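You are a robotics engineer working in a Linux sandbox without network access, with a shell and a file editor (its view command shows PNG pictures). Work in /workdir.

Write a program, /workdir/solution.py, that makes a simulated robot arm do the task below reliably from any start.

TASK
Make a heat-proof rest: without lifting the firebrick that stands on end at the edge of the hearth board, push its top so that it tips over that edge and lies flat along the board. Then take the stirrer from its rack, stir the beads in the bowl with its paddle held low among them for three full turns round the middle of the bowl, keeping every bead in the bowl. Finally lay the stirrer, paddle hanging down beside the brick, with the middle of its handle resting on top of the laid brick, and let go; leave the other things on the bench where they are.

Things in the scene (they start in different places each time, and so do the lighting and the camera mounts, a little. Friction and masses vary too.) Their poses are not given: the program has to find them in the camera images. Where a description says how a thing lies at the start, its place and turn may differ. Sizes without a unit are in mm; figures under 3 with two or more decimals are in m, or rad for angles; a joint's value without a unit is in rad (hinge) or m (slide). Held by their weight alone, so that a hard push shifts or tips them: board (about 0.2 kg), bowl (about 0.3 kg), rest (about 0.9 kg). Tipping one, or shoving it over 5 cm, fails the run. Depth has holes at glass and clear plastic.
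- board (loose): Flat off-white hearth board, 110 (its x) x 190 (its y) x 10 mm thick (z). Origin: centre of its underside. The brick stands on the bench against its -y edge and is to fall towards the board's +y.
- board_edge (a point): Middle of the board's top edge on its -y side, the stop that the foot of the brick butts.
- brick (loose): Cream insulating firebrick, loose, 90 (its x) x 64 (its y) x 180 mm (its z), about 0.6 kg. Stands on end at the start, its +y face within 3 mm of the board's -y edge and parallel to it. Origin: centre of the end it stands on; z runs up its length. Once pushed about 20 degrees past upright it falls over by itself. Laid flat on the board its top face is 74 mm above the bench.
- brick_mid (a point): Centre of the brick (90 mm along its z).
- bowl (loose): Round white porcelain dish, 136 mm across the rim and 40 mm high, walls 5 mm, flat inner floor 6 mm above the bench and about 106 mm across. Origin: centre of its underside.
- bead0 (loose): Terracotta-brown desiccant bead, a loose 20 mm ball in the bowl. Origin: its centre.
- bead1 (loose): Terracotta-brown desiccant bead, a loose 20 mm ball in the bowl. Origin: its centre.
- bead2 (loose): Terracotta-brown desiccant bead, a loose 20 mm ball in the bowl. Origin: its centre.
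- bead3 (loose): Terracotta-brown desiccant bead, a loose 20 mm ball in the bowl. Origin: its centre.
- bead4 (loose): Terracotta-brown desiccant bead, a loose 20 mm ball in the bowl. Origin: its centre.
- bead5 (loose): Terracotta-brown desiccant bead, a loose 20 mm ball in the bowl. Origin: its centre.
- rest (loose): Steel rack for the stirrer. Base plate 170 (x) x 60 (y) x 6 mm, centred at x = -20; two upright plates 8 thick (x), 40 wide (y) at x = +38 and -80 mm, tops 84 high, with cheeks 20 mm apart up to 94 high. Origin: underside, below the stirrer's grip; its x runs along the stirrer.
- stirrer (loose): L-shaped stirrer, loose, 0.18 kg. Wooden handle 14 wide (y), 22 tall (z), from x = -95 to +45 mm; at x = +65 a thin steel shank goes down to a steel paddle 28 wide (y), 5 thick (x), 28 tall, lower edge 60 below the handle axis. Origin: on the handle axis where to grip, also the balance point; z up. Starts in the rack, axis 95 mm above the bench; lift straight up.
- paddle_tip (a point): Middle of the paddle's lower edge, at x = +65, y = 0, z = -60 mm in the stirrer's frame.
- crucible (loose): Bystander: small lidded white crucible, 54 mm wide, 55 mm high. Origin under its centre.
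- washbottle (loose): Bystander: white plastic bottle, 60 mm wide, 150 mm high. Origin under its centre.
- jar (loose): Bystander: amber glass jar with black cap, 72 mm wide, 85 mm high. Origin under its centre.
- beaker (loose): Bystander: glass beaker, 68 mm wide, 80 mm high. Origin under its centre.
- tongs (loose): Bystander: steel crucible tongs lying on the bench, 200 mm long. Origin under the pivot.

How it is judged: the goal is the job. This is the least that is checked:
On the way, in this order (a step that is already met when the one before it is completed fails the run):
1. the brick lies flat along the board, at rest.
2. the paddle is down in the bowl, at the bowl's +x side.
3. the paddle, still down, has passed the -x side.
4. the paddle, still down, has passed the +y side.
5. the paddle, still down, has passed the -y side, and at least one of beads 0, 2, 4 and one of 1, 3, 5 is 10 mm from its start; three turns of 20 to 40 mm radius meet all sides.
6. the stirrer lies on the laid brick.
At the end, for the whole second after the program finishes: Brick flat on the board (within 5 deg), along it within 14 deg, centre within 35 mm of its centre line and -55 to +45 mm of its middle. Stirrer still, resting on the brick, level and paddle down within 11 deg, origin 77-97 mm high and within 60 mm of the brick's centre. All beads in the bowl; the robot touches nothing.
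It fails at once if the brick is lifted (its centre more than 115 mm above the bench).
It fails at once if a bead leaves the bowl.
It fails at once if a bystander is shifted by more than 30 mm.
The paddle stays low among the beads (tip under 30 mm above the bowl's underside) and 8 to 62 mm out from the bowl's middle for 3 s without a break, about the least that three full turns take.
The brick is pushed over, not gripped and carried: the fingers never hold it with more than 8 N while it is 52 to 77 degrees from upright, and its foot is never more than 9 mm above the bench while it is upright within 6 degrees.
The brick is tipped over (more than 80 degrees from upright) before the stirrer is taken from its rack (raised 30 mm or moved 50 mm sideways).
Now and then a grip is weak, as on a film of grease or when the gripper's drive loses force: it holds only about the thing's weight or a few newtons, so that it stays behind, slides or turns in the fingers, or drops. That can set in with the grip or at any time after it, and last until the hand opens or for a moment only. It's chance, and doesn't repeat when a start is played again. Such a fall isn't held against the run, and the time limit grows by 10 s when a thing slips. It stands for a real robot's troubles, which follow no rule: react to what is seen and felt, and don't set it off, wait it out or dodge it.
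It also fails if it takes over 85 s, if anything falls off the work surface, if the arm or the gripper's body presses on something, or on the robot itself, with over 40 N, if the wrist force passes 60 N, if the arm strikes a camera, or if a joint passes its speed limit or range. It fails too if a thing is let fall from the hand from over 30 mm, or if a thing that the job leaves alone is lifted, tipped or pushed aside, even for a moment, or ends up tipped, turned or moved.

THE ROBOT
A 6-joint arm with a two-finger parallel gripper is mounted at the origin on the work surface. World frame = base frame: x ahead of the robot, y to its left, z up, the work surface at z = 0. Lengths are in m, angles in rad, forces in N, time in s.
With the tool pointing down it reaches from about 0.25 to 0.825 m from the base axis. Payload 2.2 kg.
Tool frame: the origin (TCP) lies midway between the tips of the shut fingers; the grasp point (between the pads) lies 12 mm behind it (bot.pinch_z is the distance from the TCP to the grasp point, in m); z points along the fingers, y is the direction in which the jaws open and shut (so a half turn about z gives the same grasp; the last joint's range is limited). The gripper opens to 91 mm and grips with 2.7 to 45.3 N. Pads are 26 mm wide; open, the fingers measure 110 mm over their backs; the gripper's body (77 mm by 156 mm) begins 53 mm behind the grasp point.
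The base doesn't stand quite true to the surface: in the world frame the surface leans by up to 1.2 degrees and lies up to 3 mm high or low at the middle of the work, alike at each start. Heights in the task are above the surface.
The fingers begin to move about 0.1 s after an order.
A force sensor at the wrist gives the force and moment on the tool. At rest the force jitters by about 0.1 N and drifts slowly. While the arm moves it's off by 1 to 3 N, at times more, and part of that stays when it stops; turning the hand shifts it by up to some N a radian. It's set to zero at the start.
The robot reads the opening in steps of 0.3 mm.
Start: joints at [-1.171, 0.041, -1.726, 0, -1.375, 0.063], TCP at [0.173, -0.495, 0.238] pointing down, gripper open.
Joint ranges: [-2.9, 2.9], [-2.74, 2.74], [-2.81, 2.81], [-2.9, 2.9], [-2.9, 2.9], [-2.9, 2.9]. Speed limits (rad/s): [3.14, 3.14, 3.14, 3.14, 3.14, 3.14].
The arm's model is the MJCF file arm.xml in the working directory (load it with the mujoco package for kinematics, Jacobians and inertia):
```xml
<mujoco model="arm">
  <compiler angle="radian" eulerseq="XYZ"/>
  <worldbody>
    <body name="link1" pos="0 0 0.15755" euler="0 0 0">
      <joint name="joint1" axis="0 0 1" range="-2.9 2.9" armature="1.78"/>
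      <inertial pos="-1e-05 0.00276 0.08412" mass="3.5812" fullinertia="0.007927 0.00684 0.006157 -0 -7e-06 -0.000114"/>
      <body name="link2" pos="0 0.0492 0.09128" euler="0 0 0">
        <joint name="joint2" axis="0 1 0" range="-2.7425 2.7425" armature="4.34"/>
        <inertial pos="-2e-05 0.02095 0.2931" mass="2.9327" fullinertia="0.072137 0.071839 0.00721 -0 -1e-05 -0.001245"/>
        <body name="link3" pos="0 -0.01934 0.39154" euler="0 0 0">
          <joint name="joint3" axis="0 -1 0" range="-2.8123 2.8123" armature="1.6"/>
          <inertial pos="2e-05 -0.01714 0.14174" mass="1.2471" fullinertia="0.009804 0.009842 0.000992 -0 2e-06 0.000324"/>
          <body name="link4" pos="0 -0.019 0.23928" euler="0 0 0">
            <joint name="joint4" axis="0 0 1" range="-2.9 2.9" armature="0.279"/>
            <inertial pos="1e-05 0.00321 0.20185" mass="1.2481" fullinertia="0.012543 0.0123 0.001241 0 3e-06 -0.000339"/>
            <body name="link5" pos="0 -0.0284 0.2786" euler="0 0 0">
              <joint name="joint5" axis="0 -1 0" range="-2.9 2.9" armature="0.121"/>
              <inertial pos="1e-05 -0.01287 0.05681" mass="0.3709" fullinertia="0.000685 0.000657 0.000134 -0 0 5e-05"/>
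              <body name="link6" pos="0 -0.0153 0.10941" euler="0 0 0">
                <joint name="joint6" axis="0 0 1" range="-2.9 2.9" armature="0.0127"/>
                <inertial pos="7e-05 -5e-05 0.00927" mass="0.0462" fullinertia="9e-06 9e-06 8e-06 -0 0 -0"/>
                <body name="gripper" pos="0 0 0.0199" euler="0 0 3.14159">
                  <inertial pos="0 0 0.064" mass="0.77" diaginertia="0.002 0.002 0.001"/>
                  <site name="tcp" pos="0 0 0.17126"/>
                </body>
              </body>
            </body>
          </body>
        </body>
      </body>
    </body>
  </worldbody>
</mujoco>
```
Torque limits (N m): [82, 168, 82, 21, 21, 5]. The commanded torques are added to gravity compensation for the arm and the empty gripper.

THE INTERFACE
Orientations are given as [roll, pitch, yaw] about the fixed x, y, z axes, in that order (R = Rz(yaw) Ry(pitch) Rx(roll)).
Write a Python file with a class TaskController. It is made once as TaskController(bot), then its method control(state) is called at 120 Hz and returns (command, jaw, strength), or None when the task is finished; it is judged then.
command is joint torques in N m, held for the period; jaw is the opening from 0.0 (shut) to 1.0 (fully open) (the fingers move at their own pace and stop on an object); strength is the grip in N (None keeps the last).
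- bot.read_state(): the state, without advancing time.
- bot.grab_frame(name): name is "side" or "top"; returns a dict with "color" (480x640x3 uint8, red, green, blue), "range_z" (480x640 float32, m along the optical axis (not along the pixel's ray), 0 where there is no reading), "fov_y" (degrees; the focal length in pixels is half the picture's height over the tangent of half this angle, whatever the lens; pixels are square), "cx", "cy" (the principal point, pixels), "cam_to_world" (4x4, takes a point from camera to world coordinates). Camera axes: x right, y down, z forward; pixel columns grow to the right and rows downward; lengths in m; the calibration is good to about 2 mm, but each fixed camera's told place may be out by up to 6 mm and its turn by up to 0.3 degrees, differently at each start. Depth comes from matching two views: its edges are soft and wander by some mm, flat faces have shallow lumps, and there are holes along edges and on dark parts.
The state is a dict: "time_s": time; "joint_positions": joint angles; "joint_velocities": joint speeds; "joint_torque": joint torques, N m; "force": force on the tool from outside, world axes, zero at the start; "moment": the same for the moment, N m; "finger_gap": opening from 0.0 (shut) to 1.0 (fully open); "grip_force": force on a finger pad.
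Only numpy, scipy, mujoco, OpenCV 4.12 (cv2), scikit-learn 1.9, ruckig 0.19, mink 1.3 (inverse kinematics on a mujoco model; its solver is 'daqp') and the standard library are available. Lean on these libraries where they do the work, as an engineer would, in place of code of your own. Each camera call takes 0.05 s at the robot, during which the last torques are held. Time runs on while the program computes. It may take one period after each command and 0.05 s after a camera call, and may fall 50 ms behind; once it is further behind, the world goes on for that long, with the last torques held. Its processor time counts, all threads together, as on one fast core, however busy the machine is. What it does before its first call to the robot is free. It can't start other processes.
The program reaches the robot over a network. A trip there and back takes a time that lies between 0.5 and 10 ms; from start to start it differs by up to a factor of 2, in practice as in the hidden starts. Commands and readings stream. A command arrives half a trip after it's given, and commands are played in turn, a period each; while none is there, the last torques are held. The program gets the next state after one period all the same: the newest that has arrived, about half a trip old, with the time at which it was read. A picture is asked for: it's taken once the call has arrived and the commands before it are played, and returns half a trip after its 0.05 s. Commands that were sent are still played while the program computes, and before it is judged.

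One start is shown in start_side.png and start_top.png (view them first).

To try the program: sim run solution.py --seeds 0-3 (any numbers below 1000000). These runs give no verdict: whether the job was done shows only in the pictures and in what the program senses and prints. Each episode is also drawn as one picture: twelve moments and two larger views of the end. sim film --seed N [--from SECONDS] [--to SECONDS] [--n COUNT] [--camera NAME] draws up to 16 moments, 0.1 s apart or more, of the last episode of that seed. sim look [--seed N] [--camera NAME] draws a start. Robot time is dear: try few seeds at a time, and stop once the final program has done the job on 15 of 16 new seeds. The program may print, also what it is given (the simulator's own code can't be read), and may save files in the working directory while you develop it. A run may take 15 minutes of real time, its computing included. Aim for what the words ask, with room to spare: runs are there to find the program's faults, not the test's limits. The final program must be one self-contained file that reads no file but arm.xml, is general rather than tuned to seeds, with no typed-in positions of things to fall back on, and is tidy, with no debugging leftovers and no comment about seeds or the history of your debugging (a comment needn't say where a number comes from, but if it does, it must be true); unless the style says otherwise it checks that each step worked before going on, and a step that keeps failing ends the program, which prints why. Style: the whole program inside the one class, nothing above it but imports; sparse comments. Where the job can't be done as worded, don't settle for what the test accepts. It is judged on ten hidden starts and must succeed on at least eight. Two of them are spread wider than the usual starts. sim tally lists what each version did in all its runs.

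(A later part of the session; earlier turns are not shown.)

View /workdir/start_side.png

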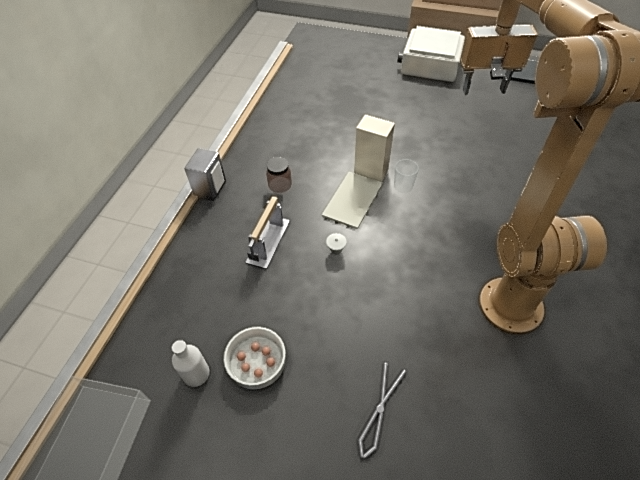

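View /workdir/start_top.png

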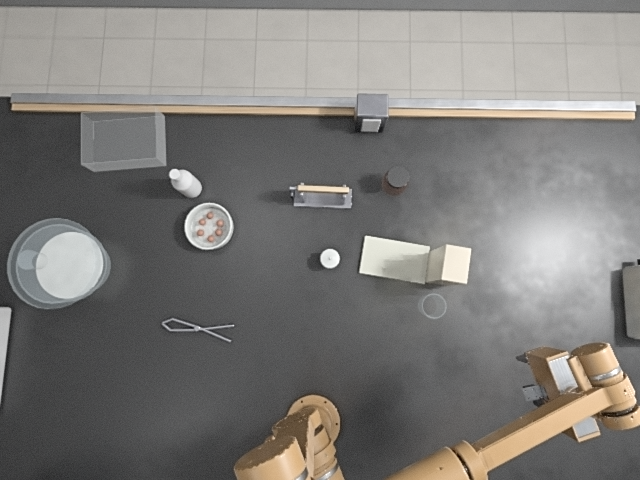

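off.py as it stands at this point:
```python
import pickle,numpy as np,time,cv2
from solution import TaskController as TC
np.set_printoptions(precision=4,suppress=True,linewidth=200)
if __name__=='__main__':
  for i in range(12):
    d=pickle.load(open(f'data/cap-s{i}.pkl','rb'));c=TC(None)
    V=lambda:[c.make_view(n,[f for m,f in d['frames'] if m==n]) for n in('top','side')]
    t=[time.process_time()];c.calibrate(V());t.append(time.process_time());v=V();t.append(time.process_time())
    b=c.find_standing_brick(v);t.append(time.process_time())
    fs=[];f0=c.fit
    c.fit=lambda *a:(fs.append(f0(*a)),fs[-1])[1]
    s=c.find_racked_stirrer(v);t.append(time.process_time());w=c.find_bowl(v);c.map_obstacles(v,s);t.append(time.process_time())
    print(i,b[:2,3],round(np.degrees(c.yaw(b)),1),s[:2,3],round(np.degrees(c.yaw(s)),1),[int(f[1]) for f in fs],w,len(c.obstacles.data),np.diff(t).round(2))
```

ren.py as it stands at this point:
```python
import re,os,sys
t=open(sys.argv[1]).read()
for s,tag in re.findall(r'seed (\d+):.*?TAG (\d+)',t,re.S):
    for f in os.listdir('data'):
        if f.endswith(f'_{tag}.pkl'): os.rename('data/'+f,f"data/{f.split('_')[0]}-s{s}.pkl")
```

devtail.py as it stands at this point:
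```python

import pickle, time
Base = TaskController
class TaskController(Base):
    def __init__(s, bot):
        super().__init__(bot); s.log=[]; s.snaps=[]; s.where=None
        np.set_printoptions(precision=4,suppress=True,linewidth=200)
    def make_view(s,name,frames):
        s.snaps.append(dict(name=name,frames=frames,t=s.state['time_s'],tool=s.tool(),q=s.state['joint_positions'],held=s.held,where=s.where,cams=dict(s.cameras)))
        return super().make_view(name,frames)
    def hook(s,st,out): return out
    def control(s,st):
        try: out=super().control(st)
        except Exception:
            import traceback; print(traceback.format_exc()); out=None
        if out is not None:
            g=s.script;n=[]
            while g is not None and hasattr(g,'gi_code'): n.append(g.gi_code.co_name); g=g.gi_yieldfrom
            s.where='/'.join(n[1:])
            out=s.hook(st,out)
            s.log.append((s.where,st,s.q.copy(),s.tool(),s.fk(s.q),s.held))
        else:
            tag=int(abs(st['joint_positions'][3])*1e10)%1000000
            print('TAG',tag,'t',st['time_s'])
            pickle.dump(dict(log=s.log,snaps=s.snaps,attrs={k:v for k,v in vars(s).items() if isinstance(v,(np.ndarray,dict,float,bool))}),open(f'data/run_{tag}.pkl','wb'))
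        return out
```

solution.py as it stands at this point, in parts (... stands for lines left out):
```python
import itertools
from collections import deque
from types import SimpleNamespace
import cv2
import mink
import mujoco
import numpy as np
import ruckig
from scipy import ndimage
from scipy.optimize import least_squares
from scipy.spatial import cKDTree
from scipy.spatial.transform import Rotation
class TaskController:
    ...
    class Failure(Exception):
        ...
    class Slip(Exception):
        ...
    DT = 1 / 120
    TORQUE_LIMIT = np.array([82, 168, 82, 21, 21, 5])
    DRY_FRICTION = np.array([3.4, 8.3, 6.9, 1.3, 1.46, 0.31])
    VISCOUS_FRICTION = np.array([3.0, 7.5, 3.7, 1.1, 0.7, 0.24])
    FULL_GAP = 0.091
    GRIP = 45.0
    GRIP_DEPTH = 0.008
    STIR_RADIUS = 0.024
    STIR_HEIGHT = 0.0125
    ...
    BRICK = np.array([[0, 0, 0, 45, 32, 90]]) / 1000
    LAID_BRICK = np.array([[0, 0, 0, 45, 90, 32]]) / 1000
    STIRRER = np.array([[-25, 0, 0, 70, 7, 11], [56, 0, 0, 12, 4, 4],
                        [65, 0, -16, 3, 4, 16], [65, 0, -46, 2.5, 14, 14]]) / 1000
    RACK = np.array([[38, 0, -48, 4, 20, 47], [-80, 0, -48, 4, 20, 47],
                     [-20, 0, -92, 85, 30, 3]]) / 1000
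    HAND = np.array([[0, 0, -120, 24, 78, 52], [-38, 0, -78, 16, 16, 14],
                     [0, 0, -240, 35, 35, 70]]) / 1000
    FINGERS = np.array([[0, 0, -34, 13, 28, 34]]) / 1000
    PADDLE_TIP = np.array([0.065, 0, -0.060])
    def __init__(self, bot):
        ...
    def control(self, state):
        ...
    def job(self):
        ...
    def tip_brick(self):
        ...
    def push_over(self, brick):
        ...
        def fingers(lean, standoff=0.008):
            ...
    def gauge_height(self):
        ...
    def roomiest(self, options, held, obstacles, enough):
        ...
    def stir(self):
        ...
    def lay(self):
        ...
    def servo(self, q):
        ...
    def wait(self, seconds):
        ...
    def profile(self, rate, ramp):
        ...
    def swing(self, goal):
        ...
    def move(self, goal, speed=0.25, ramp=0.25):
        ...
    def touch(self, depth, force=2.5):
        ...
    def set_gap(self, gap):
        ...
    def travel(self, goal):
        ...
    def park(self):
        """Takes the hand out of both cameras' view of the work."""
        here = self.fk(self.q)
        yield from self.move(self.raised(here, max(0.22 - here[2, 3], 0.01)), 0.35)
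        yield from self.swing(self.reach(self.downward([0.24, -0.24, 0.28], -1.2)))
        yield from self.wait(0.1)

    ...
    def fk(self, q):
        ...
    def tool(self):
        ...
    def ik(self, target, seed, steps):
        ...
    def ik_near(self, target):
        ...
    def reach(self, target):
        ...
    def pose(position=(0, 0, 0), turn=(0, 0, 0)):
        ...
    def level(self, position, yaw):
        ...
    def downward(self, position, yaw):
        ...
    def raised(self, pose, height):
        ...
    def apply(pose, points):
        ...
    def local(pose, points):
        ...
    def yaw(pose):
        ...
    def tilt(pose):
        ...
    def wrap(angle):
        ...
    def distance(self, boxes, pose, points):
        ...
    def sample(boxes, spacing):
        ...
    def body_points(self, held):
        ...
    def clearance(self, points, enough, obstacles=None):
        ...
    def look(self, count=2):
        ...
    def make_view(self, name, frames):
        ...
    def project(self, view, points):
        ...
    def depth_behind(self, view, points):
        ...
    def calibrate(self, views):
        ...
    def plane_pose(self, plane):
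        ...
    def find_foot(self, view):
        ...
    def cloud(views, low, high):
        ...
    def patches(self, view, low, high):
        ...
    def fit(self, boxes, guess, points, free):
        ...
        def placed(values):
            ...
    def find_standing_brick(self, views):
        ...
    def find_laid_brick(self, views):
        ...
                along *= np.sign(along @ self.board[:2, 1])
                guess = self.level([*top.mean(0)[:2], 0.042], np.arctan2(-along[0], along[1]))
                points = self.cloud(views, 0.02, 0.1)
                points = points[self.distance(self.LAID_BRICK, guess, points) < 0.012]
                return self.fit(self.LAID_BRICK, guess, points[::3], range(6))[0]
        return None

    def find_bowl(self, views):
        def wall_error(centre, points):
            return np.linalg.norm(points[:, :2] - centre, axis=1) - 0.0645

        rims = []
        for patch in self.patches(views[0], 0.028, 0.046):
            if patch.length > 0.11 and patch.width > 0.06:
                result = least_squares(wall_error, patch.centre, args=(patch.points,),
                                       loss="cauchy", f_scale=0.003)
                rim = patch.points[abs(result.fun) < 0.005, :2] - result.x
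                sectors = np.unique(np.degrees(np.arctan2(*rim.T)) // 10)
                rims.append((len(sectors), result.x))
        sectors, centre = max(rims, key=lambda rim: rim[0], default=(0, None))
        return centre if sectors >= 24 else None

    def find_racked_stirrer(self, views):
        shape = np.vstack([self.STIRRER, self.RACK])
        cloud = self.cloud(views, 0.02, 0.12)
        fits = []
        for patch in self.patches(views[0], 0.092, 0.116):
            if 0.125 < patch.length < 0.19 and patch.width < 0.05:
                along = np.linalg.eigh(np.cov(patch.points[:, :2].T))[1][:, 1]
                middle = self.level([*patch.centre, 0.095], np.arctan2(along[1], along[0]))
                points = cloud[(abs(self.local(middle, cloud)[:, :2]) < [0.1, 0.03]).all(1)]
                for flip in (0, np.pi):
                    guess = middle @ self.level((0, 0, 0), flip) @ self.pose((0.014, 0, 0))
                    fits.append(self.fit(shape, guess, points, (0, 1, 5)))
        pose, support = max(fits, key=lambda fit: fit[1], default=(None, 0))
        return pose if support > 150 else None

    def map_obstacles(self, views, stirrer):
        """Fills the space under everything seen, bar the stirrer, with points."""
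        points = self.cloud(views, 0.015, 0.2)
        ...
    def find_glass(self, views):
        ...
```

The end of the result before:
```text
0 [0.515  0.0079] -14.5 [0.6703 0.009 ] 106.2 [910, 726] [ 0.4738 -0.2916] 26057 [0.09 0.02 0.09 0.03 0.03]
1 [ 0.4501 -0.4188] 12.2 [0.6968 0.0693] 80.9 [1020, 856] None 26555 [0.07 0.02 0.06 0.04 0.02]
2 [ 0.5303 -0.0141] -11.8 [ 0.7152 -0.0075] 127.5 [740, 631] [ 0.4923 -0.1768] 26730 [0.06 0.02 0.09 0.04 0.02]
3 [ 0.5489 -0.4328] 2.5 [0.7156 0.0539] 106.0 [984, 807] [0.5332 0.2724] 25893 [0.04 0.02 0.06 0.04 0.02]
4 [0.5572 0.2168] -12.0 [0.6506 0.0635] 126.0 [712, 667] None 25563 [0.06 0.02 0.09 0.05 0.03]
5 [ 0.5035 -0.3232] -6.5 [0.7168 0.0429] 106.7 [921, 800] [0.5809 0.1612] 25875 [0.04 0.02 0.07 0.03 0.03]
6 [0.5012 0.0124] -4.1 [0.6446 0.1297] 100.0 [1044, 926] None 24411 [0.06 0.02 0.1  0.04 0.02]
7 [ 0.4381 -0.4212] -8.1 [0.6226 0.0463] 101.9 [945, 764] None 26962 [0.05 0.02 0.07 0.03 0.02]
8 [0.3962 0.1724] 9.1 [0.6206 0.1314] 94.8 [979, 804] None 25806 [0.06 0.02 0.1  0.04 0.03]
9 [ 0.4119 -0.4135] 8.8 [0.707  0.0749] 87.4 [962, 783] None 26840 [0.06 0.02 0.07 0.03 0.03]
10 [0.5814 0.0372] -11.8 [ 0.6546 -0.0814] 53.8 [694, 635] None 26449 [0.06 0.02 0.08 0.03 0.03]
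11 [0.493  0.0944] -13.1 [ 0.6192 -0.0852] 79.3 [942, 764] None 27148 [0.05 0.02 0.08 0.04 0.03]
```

```bash
cd /workdir; cat > ed.py <<'E'
import re
def setm(name,text,path='solution.py'):
    s=open(path).read()
    m=re.search(r'(    @staticmethod\n)?    def %s\(.*?(?=\n    (def |@|# ----)|\Z)'%name,s,re.S)
    s=s[:m.start()]+text.strip('\n')+'\n'+s[m.end():] if text else s[:m.start()]+s[m.end()+1:]
    open(path,'w').write(s)
def rep(a,b,path='solution.py'):
    s=open(path).read();assert s.count(a)==1,(s.count(a),a);open(path,'w').write(s.replace(a,b))
E
python - <<'E'
from ed import *
setm('find_bowl','''
    def find_bowl(self, views):
        """Centre of the bowl: a ring matched to the plan view, then a fit to its wall."""
        cell = 0.004
        plan = np.zeros((250, 500), np.float32)
        for low, high, vote in ((-0.02, 0.012, -0.3), (0.02, 0.046, 1), (0.052, 0.2, -1)):
            index = np.round((self.cloud(views, low, high)[:, :2] + [0, 1]) / cell).astype(int)
            plan[tuple(index.T)] = vote
        ring = np.float32(abs(np.hypot(*np.mgrid[-18:19, -18:19]) * cell - 0.064) < 0.004)
        match = cv2.filter2D(plan, -1, ring / ring.sum())
        if match.max() < 0.35:
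            raise self.Failure("the bowl is not seen")
        centre = np.array(np.unravel_index(match.argmax(), match.shape)) * cell - [0, 1]
        centres = []
        for view in views:
            wall = self.sunk(view, self.cloud([view], 0.026, 0.046), 0.003)[:, :2]
            wall = wall[abs(np.linalg.norm(wall - centre, axis=1) - 0.064) < 0.012]
            if len(wall) > 100:
                centres.append(least_squares(lambda c: np.linalg.norm(wall - c, axis=1) - 0.0645,
                                             centre, loss="soft_l1", f_scale=0.003).x)
        return np.mean(centres or [centre], 0)

    @staticmethod
    def sunk(view, points, depth):
        """Surface points moved along their rays into the material."""
        rays = points - view.pose[:3, 3]
        return points + depth * rays / np.linalg.norm(rays, axis=1, keepdims=True)
''')
E
python off.py; cat > go.sh <<'E'
#!/bin/bash
cd /workdir; cat solution.py devtail.py $2 > dev.py; sim run dev.py --seeds $1 > last.log; grep -v "printed:" last.log | sed 's/(forces smoothed.*limit)//'; cat last.log >> all.log; python ren.py last.log
E
chmod +x go.sh; time ./go.sh 0-2
```

```text
0 [0.515  0.0079] -14.5 [0.6703 0.009 ] 106.2 [910, 726] [ 0.4752 -0.2918] 26057 [0.08 0.02 0.09 0.03 0.05]
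1 [ 0.4501 -0.4188] 12.2 [0.6968 0.0693] 80.9 [1020, 856] [0.5643 0.3581] 26555 [0.07 0.02 0.07 0.04 0.05]
2 [ 0.5303 -0.0141] -11.8 [ 0.7152 -0.0075] 127.5 [740, 631] [ 0.4919 -0.1769] 26730 [0.06 0.02 0.1  0.05 0.05]
3 [ 0.5489 -0.4328] 2.5 [0.7156 0.0539] 106.0 [984, 807] [0.5341 0.2728] 25893 [0.05 0.02 0.06 0.04 0.05]
4 [0.5572 0.2168] -12.0 [0.6506 0.0635] 126.0 [712, 667] [ 0.6002 -0.2891] 25563 [0.06 0.02 0.09 0.05 0.05]
5 [ 0.5035 -0.3232] -6.5 [0.7168 0.0429] 106.7 [921, 800] [0.5806 0.1637] 25875 [0.05 0.02 0.07 0.03 0.05]
6 [0.5012 0.0124] -4.1 [0.6446 0.1297] 100.0 [1044, 926] [ 0.6377 -0.1138] 24411 [0.04 0.02 0.1  0.04 0.05]
7 [ 0.4381 -0.4212] -8.1 [0.6226 0.0463] 101.9 [945, 764] [0.5867 0.2851] 26962 [0.05 0.02 0.07 0.03 0.05]
8 [0.3962 0.1724] 9.1 [0.6206 0.1314] 94.8 [979, 804] [ 0.5497 -0.2204] 25806 [0.05 0.02 0.09 0.04 0.05]
9 [ 0.4119 -0.4135] 8.8 [0.707  0.0749] 87.4 [962, 783] [0.538  0.2775] 26840 [0.05 0.02 0.07 0.03 0.05]
10 [0.5814 0.0372] -11.8 [ 0.6546 -0.0814] 53.8 [694, 635] [ 0.502  -0.3164] 26449 [0.04 0.02 0.08 0.03 0.04]
11 [0.493  0.0944] -13.1 [ 0.6192 -0.0852] 79.3 [942, 764] [ 0.4534 -0.2383] 27148 [0.04 0.02 0.09 0.04 0.05]
seed 0: stopped at 42.33 s: the program stopped with an error, or used up its computing time (42.33 s, 0.18 s of it while the program computed)
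  peaks : {'wrist_N': 6.91, 'joint_speed': 0.61}
    Traceback (most recent call last):
      File "/workdir/dev.py", line 631, in control
        pickle.dump(dict(log=s.log,snaps=s.snaps,attrs={k:v for k,v in vars(s).items() if isinstance(v,(np.ndarray,dict,float,bool))}),open(f'data/run_{tag}.pkl','wb'))
        ~~~~~~~~~~~^^^^^^^^^^^^^^^^^^^^^^^^^^^^^^^^^^^^^^^^^^^^^^^^^^^^^^^^^^^^^^^^^^^^^^^^^^^^^^^^^^^^^^^^^^^^^^^^^^^^^^^^^^^^^^^^^^^^^^^^^^^^^^^^^^^^^^^^^^^^^^^^^^^^^
    OSError: [Errno 27] File too large
    True 0.0765868950022663
    Done.
    TAG 810574 t 42.325
seed 1: stopped at 35.79 s: the program stopped with an error, or used up its computing time (35.79 s, 0.16 s of it while the program computed)
  peaks : {'wrist_N': 8.59, 'joint_speed': 0.61}
    Traceback (most recent call last):
      File "/workdir/dev.py", line 631, in control
        pickle.dump(dict(log=s.log,snaps=s.snaps,attrs={k:v for k,v in vars(s).items() if isinstance(v,(np.ndarray,dict,float,bool))}),open(f'data/run_{tag}.pkl','wb'))
        ~~~~~~~~~~~^^^^^^^^^^^^^^^^^^^^^^^^^^^^^^^^^^^^^^^^^^^^^^^^^^^^^^^^^^^^^^^^^^^^^^^^^^^^^^^^^^^^^^^^^^^^^^^^^^^^^^^^^^^^^^^^^^^^^^^^^^^^^^^^^^^^^^^^^^^^^^^^^^^^^
    OSError: [Errno 27] File too large
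    True 0.07751658868356551
    Done.
    TAG 184140 t 35.7917
seed 2: stopped at 37.15 s: the program stopped with an error, or used up its computing time (37.15 s, 0.17 s of it while the program computed)
  peaks : {'wrist_N': 8.27, 'joint_speed': 0.61}
    Traceback (most recent call last):
      File "/workdir/dev.py", line 631, in control
        pickle.dump(dict(log=s.log,snaps=s.snaps,attrs={k:v for k,v in vars(s).items() if isinstance(v,(np.ndarray,dict,float,bool))}),open(f'data/run_{tag}.pkl','wb'))
        ~~~~~~~~~~~^^^^^^^^^^^^^^^^^^^^^^^^^^^^^^^^^^^^^^^^^^^^^^^^^^^^^^^^^^^^^^^^^^^^^^^^^^^^^^^^^^^^^^^^^^^^^^^^^^^^^^^^^^^^^^^^^^^^^^^^^^^^^^^^^^^^^^^^^^^^^^^^^^^^^
    OSError: [Errno 27] File too large
    True 0.0776606179422559
    Done.
    TAG 472718 t 37.15
seed 0 drawn, picture: /workdir/pics/film_17_0.png
seed 1 drawn, picture: /workdir/pics/film_17_1.png
seed 2 drawn, picture: /workdir/pics/film_17_2.png
3 run

real	0m59.233s
user	0m0.051s
sys	0m0.030s
```

View /workdir/pics/film_17_0.png

```bash
cd /workdir; ls -la data/run*; rm data/run*; sim tally
```

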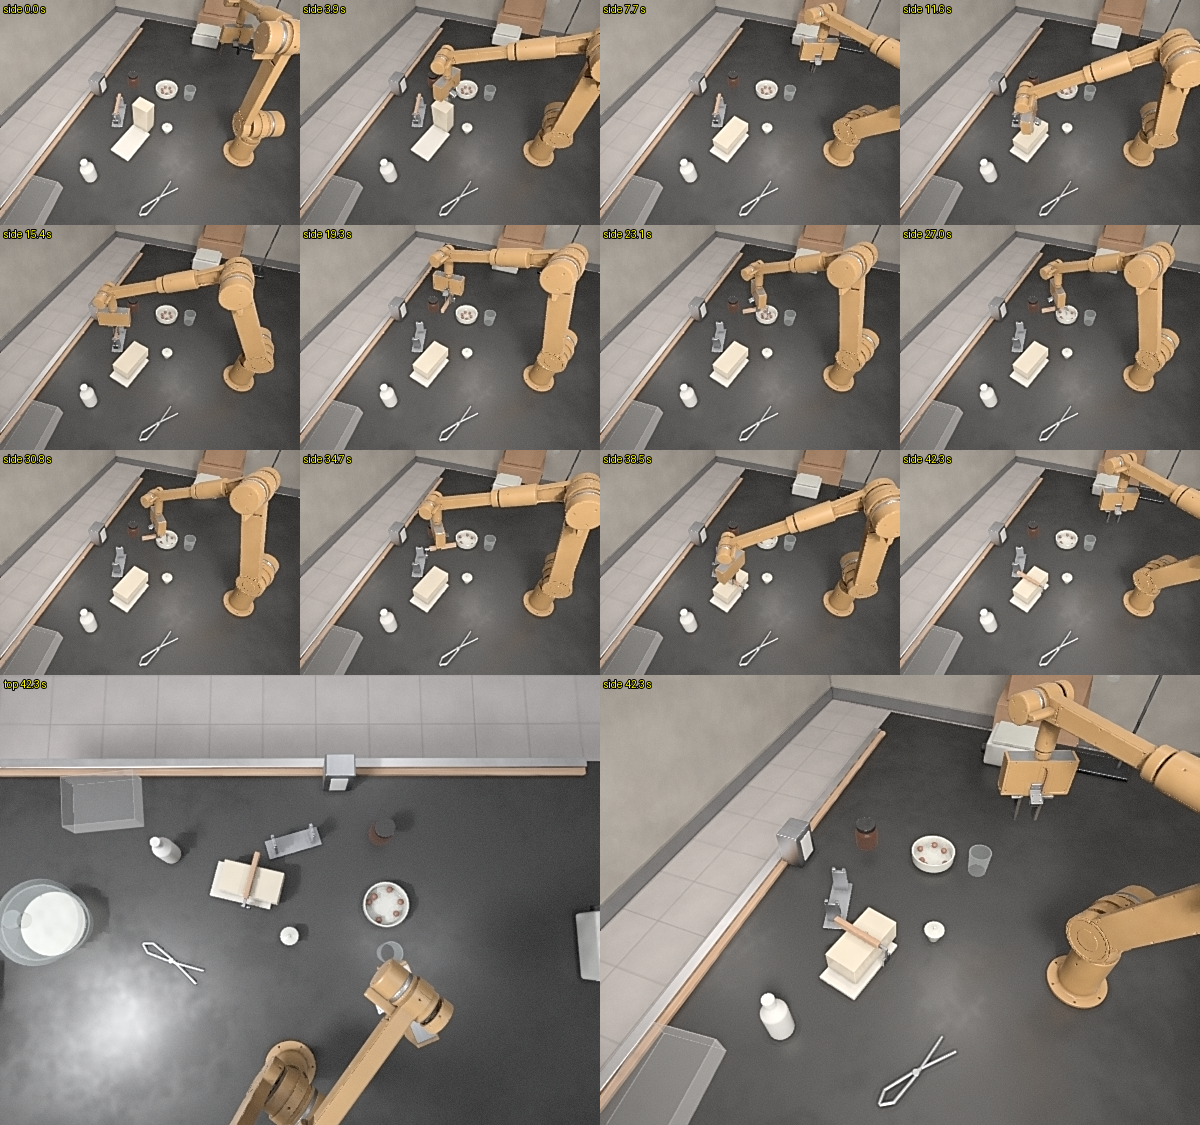

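```text
-rw-r--r-- 1 agent agent 67108864 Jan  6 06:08 data/run-s0.pkl
-rw-r--r-- 1 agent agent 67108864 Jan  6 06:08 data/run-s1.pkl
-rw-r--r-- 1 agent agent 67108864 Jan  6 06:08 data/run-s2.pkl
version 1, capture.py: 12 runs, on seeds 0-11; peak wrist force 0 N, highest fall 0 mm, largest shift of a thing to be left alone 0 mm
version 2, ident.py: 2 runs, on seeds 0-1; peak wrist force 1 N, highest fall 0 mm, largest shift of a thing to be left alone 0 mm
version 3, dev.py: 3 runs, on seeds 0-2; peak wrist force 9 N, highest fall 2 mm, largest shift of a thing to be left alone 0 mm
The program as it stands hasn't run.
```

```bash
cd /workdir; python - <<'E'
from ed import *
rep("[0.24, -0.24, 0.28], -1.2","[0.17, -0.28, 0.28], -1.2")
rep("""        s.snaps.append(dict(name=name,frames=frames,""","""        v=super().make_view(name,frames)
        if len(s.snaps)>34: del s.snaps[6:8]
        s.snaps.append(dict(name=name,frame=dict(frames[0],color=np.uint8(v.color),range_z=np.uint16(np.minimum(v.depth,6)*1e4)),""",'devtail.py')
rep("return super().make_view(name,frames)","return v",'devtail.py')
E
cat >> off.py <<'E'
def load(s):
    R=pickle.load(open(f'data/run-s{s}.pkl','rb'));c=TC(None);vars(c).update(R['attrs']);S=[]
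    for a,b in zip(R['snaps'][::2],R['snaps'][1::2]):
        a['views']=[c.make_view(x['name'],[dict(x['frame'],range_z=np.float32(x['frame']['range_z'])/1e4)]) for x in (a,b)];S.append(a)
    return c,R['log'],S
E
cat > plot.py <<'E'
import sys,pickle,numpy as np,cv2
rows=[]
for s in sys.argv[1:]:
    L=pickle.load(open(f'data/run-s{s}.pkl','rb'))['log'];t=np.array([l[1]['time_s'] for l in L]);X=t/t[-1]*1790
    im=np.full((300,1800,3),255,'u1')
    def pl(y,y0,sc,c): cv2.line(im,(0,y0),(1800,y0),(220,220,220));cv2.polylines(im,[np.c_[X,y0-np.array(y)*sc].astype('i4')],False,c)
    C=[(0,0,220),(0,160,0),(220,0,0)]
    for k in range(3):
        pl([l[1]['force'][k] for l in L],80,6,C[k]);pl([(l[3]-l[4])[k,3]*1e3 for l in L],170,12,C[k])
    pl([l[1]['grip_force'] for l in L],290,1.5,(0,0,0));pl([l[1]['finger_gap']*91 for l in L],290,1,(200,0,200));pl([l[3][2,3] for l in L],290,300,(0,160,220))
    w=None;n=0
    for l,x in zip(L,X):
        k='/'.join(l[0].split('/')[:2])
        if k!=w: w=k;n+=1;cv2.line(im,(int(x),0),(int(x),300),(225,225,225));cv2.putText(im,k.split('/')[-1][:9],(int(x),10+n%3*10),0,.33,(0,0,0))
    cv2.putText(im,f'{s} T={t[-1]:.1f}',(0,130),0,.6,(0,0,0));im[-1]=0;rows.append(im)
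cv2.imwrite('pics/p.png',np.vstack(rows))
E
./go.sh 3-8; python plot.py 3 4 5 6 7 8
```

View /workdir/pics/p.png

```text
seed 3: ran (38.93 s, 0.29 s of it while the program computed)
  peaks : {'wrist_N': 5.62, 'joint_speed': 0.61}
    True 0.07563206104121366
    Done.
    TAG 635028 t 37.5
seed 4: ran (40.81 s, 0.32 s of it while the program computed)
  peaks : {'wrist_N': 5.23, 'joint_speed': 0.61}
    True 0.07682000654249135
    Done.
    TAG 426204 t 39.3833
seed 5: ran (36.31 s, 0.31 s of it while the program computed)
  peaks : {'wrist_N': 6.4, 'joint_speed': 0.61}
    True 0.07764258222958745
    Done.
    TAG 723701 t 34.8583
seed 6: ran (38.7 s, 0.35 s of it while the program computed)
  peaks : {'wrist_N': 7.72, 'joint_speed': 0.61}
    True 0.07747329622352851
    Done.
    TAG 839263 t 37.275
seed 7: ran (37.23 s, 0.23 s of it while the program computed)
  peaks : {'wrist_N': 7.63, 'joint_speed': 0.61}
    True 0.07728484675039872
    Done.
    TAG 771711 t 35.8333
seed 8: ran (40.72 s, 0.32 s of it while the program computed)
  peaks : {'wrist_N': 3.79, 'joint_speed': 0.61}
    True 0.07705411198143579
    Done.
    TAG 176174 t 39.2833
seed 3 drawn, picture: /workdir/pics/film_23_3.png
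seed 4 drawn, picture: /workdir/pics/film_23_4.png
seed 5 drawn, picture: /workdir/pics/film_23_5.png
seed 6 drawn, picture: /workdir/pics/film_23_6.png
seed 7 drawn, picture: /workdir/pics/film_23_7.png
seed 8 drawn, picture: /workdir/pics/film_23_8.png
6 run
```

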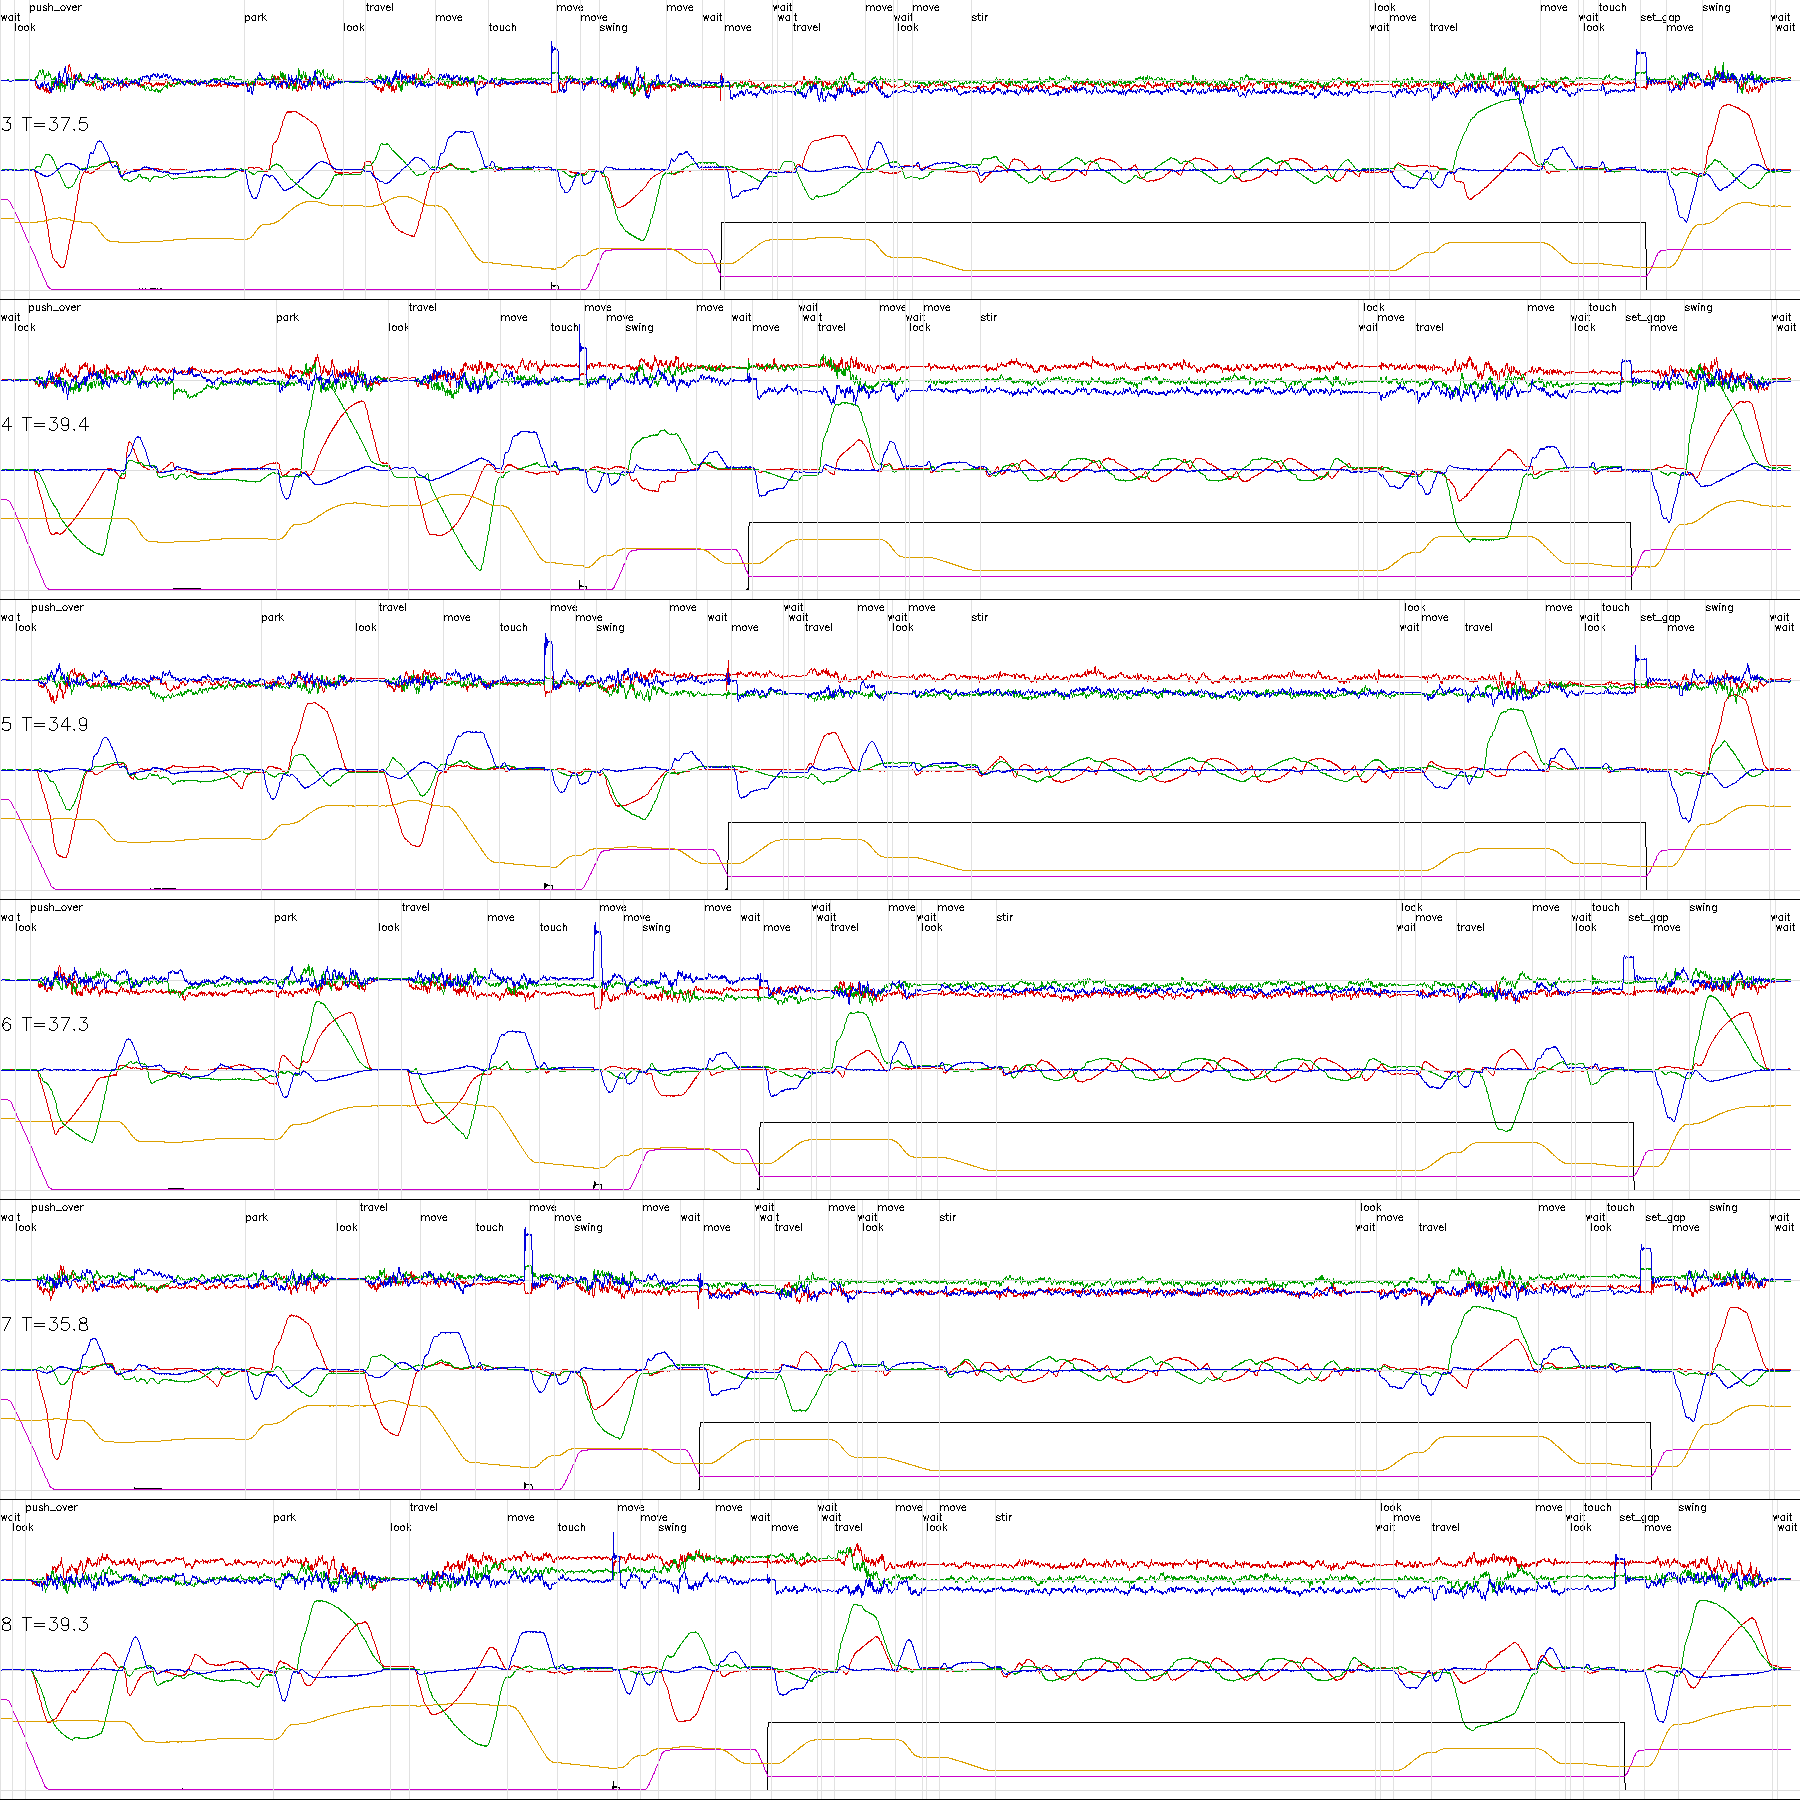

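```bash
cd /workdir; cat >> off.py <<'E'
def crop(c,v,p,poses=(),n=45,k=3,depth=False):
    (r,u),_=c.project(v,np.array(p));r=int(np.clip(r,n,480-n));u=int(np.clip(u,n,640-n))
    im=np.uint8(v.color[...,::-1])
    if depth:
        im=cv2.applyColorMap(np.clip((v.points[...,2]+.005)/depth*255,0,255).astype('u1'),cv2.COLORMAP_TURBO);im[~v.valid]=0
    im=cv2.resize(im[r-n:r+n,u-n:u+n],None,fx=k,fy=k,interpolation=0 if depth else 2)
    for T in poses:
        if T is None: continue
        for pts in ([[-.095,0,0],[.065,0,0],[.065,0,-.032],[.065,.014,-.032],[.065,.014,-.06],[.065,-.014,-.06],[.065,-.014,-.032],[.065,0,-.032]],):
            (a,b),_=c.project(v,c.apply(T,np.array(pts)));cv2.polylines(im,[np.c_[(b-u+n+.5)*k,(a-r+n+.5)*k].astype('i4')],False,(0,255,0))
    return im
E
cat > b.py <<'E'
from off import *
rows=[];G=[]
for s in range(3,9):
    c,L,S=load(s);row=[]
    b=np.linalg.solve(c.board,c.brick);print(s,b[:3,3],np.degrees([c.yaw(b),c.tilt(b)]),c.bench_to_world[2],c.bench_to_world[2]@[.5,0,0,1],[round(l[1]['finger_gap']*91,1) for l in L if l[0]=='stir'][::200])
    for x in S[3:7]:
        T=x['tool']@x['held']
        if x is not S[5]: p=c.local(T,c.cloud(x['views'],0,.3));G.append(p[(abs(p)<[.12,.04,.08]).all(1)])
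    for x in (S[4],S[5],S[7]):
        T=x['tool']@x['held'] if x['held'] is not None else None
        row+=[crop(c,v,(T if T is not None else c.brick)[:3,3],[T],n=52) for v in x['views']]
    rows.append(np.hstack(row))
cv2.imwrite('pics/h.png',np.vstack(rows))
G=np.vstack(G);im=np.zeros((960,960),'u1')
im[((.08-G[:,2])*4000).astype(int),((G[:,0]+.12)*4000).astype(int)]=255;G=G[(G[:,2]>-.06)&(G[:,2]<.02)]
im[640+((.04-G[:,1])*4000).astype(int),((G[:,0]+.12)*4000).astype(int)]=255;im[::80]=90;im[:,::80]=90;cv2.imwrite('pics/g.png',im)
E
python b.py
```

View /workdir/pics/h.png

View /workdir/pics/g.png

```text
3 [-0.0021 -0.0237  0.0422] [0.7402 0.1308] [-0.0026 -0.0158  0.9999 -0.0003] -0.0016294398436028353 [13.8, 13.8, 13.8, 13.8, 13.8]
4 [-0.0005 -0.0248  0.0422] [0.4586 0.1931] [-0.0048 -0.0103  0.9999  0.0019] -0.0005358448711757112 [13.8, 13.8, 13.8, 13.8, 13.8]
5 [ 0.0032 -0.0168  0.042 ] [0.5896 0.3335] [-0.0025 -0.0101  0.9999  0.0013] 2.9178142875045925e-05 [13.8, 13.8, 13.8, 13.8, 13.8]
6 [-0.0045 -0.0219  0.0417] [1.8035 0.4612] [-0.0007 -0.0142  0.9999  0.0003] -4.787347566581054e-05 [13.8, 13.8, 13.8, 13.8, 13.8]
7 [-0.0002 -0.0232  0.0423] [0.0157 0.5148] [-0.0011 -0.0121  0.9999  0.0002] -0.00032197040391634057 [13.8, 13.8, 13.8, 13.8, 13.8]
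8 [ 0.0005 -0.0232  0.0417] [-0.3003  0.1345] [-0.0039 -0.0128  0.9999  0.0018] -0.00012979811231126443 [13.8, 13.8, 13.8, 13.8, 13.8]
```

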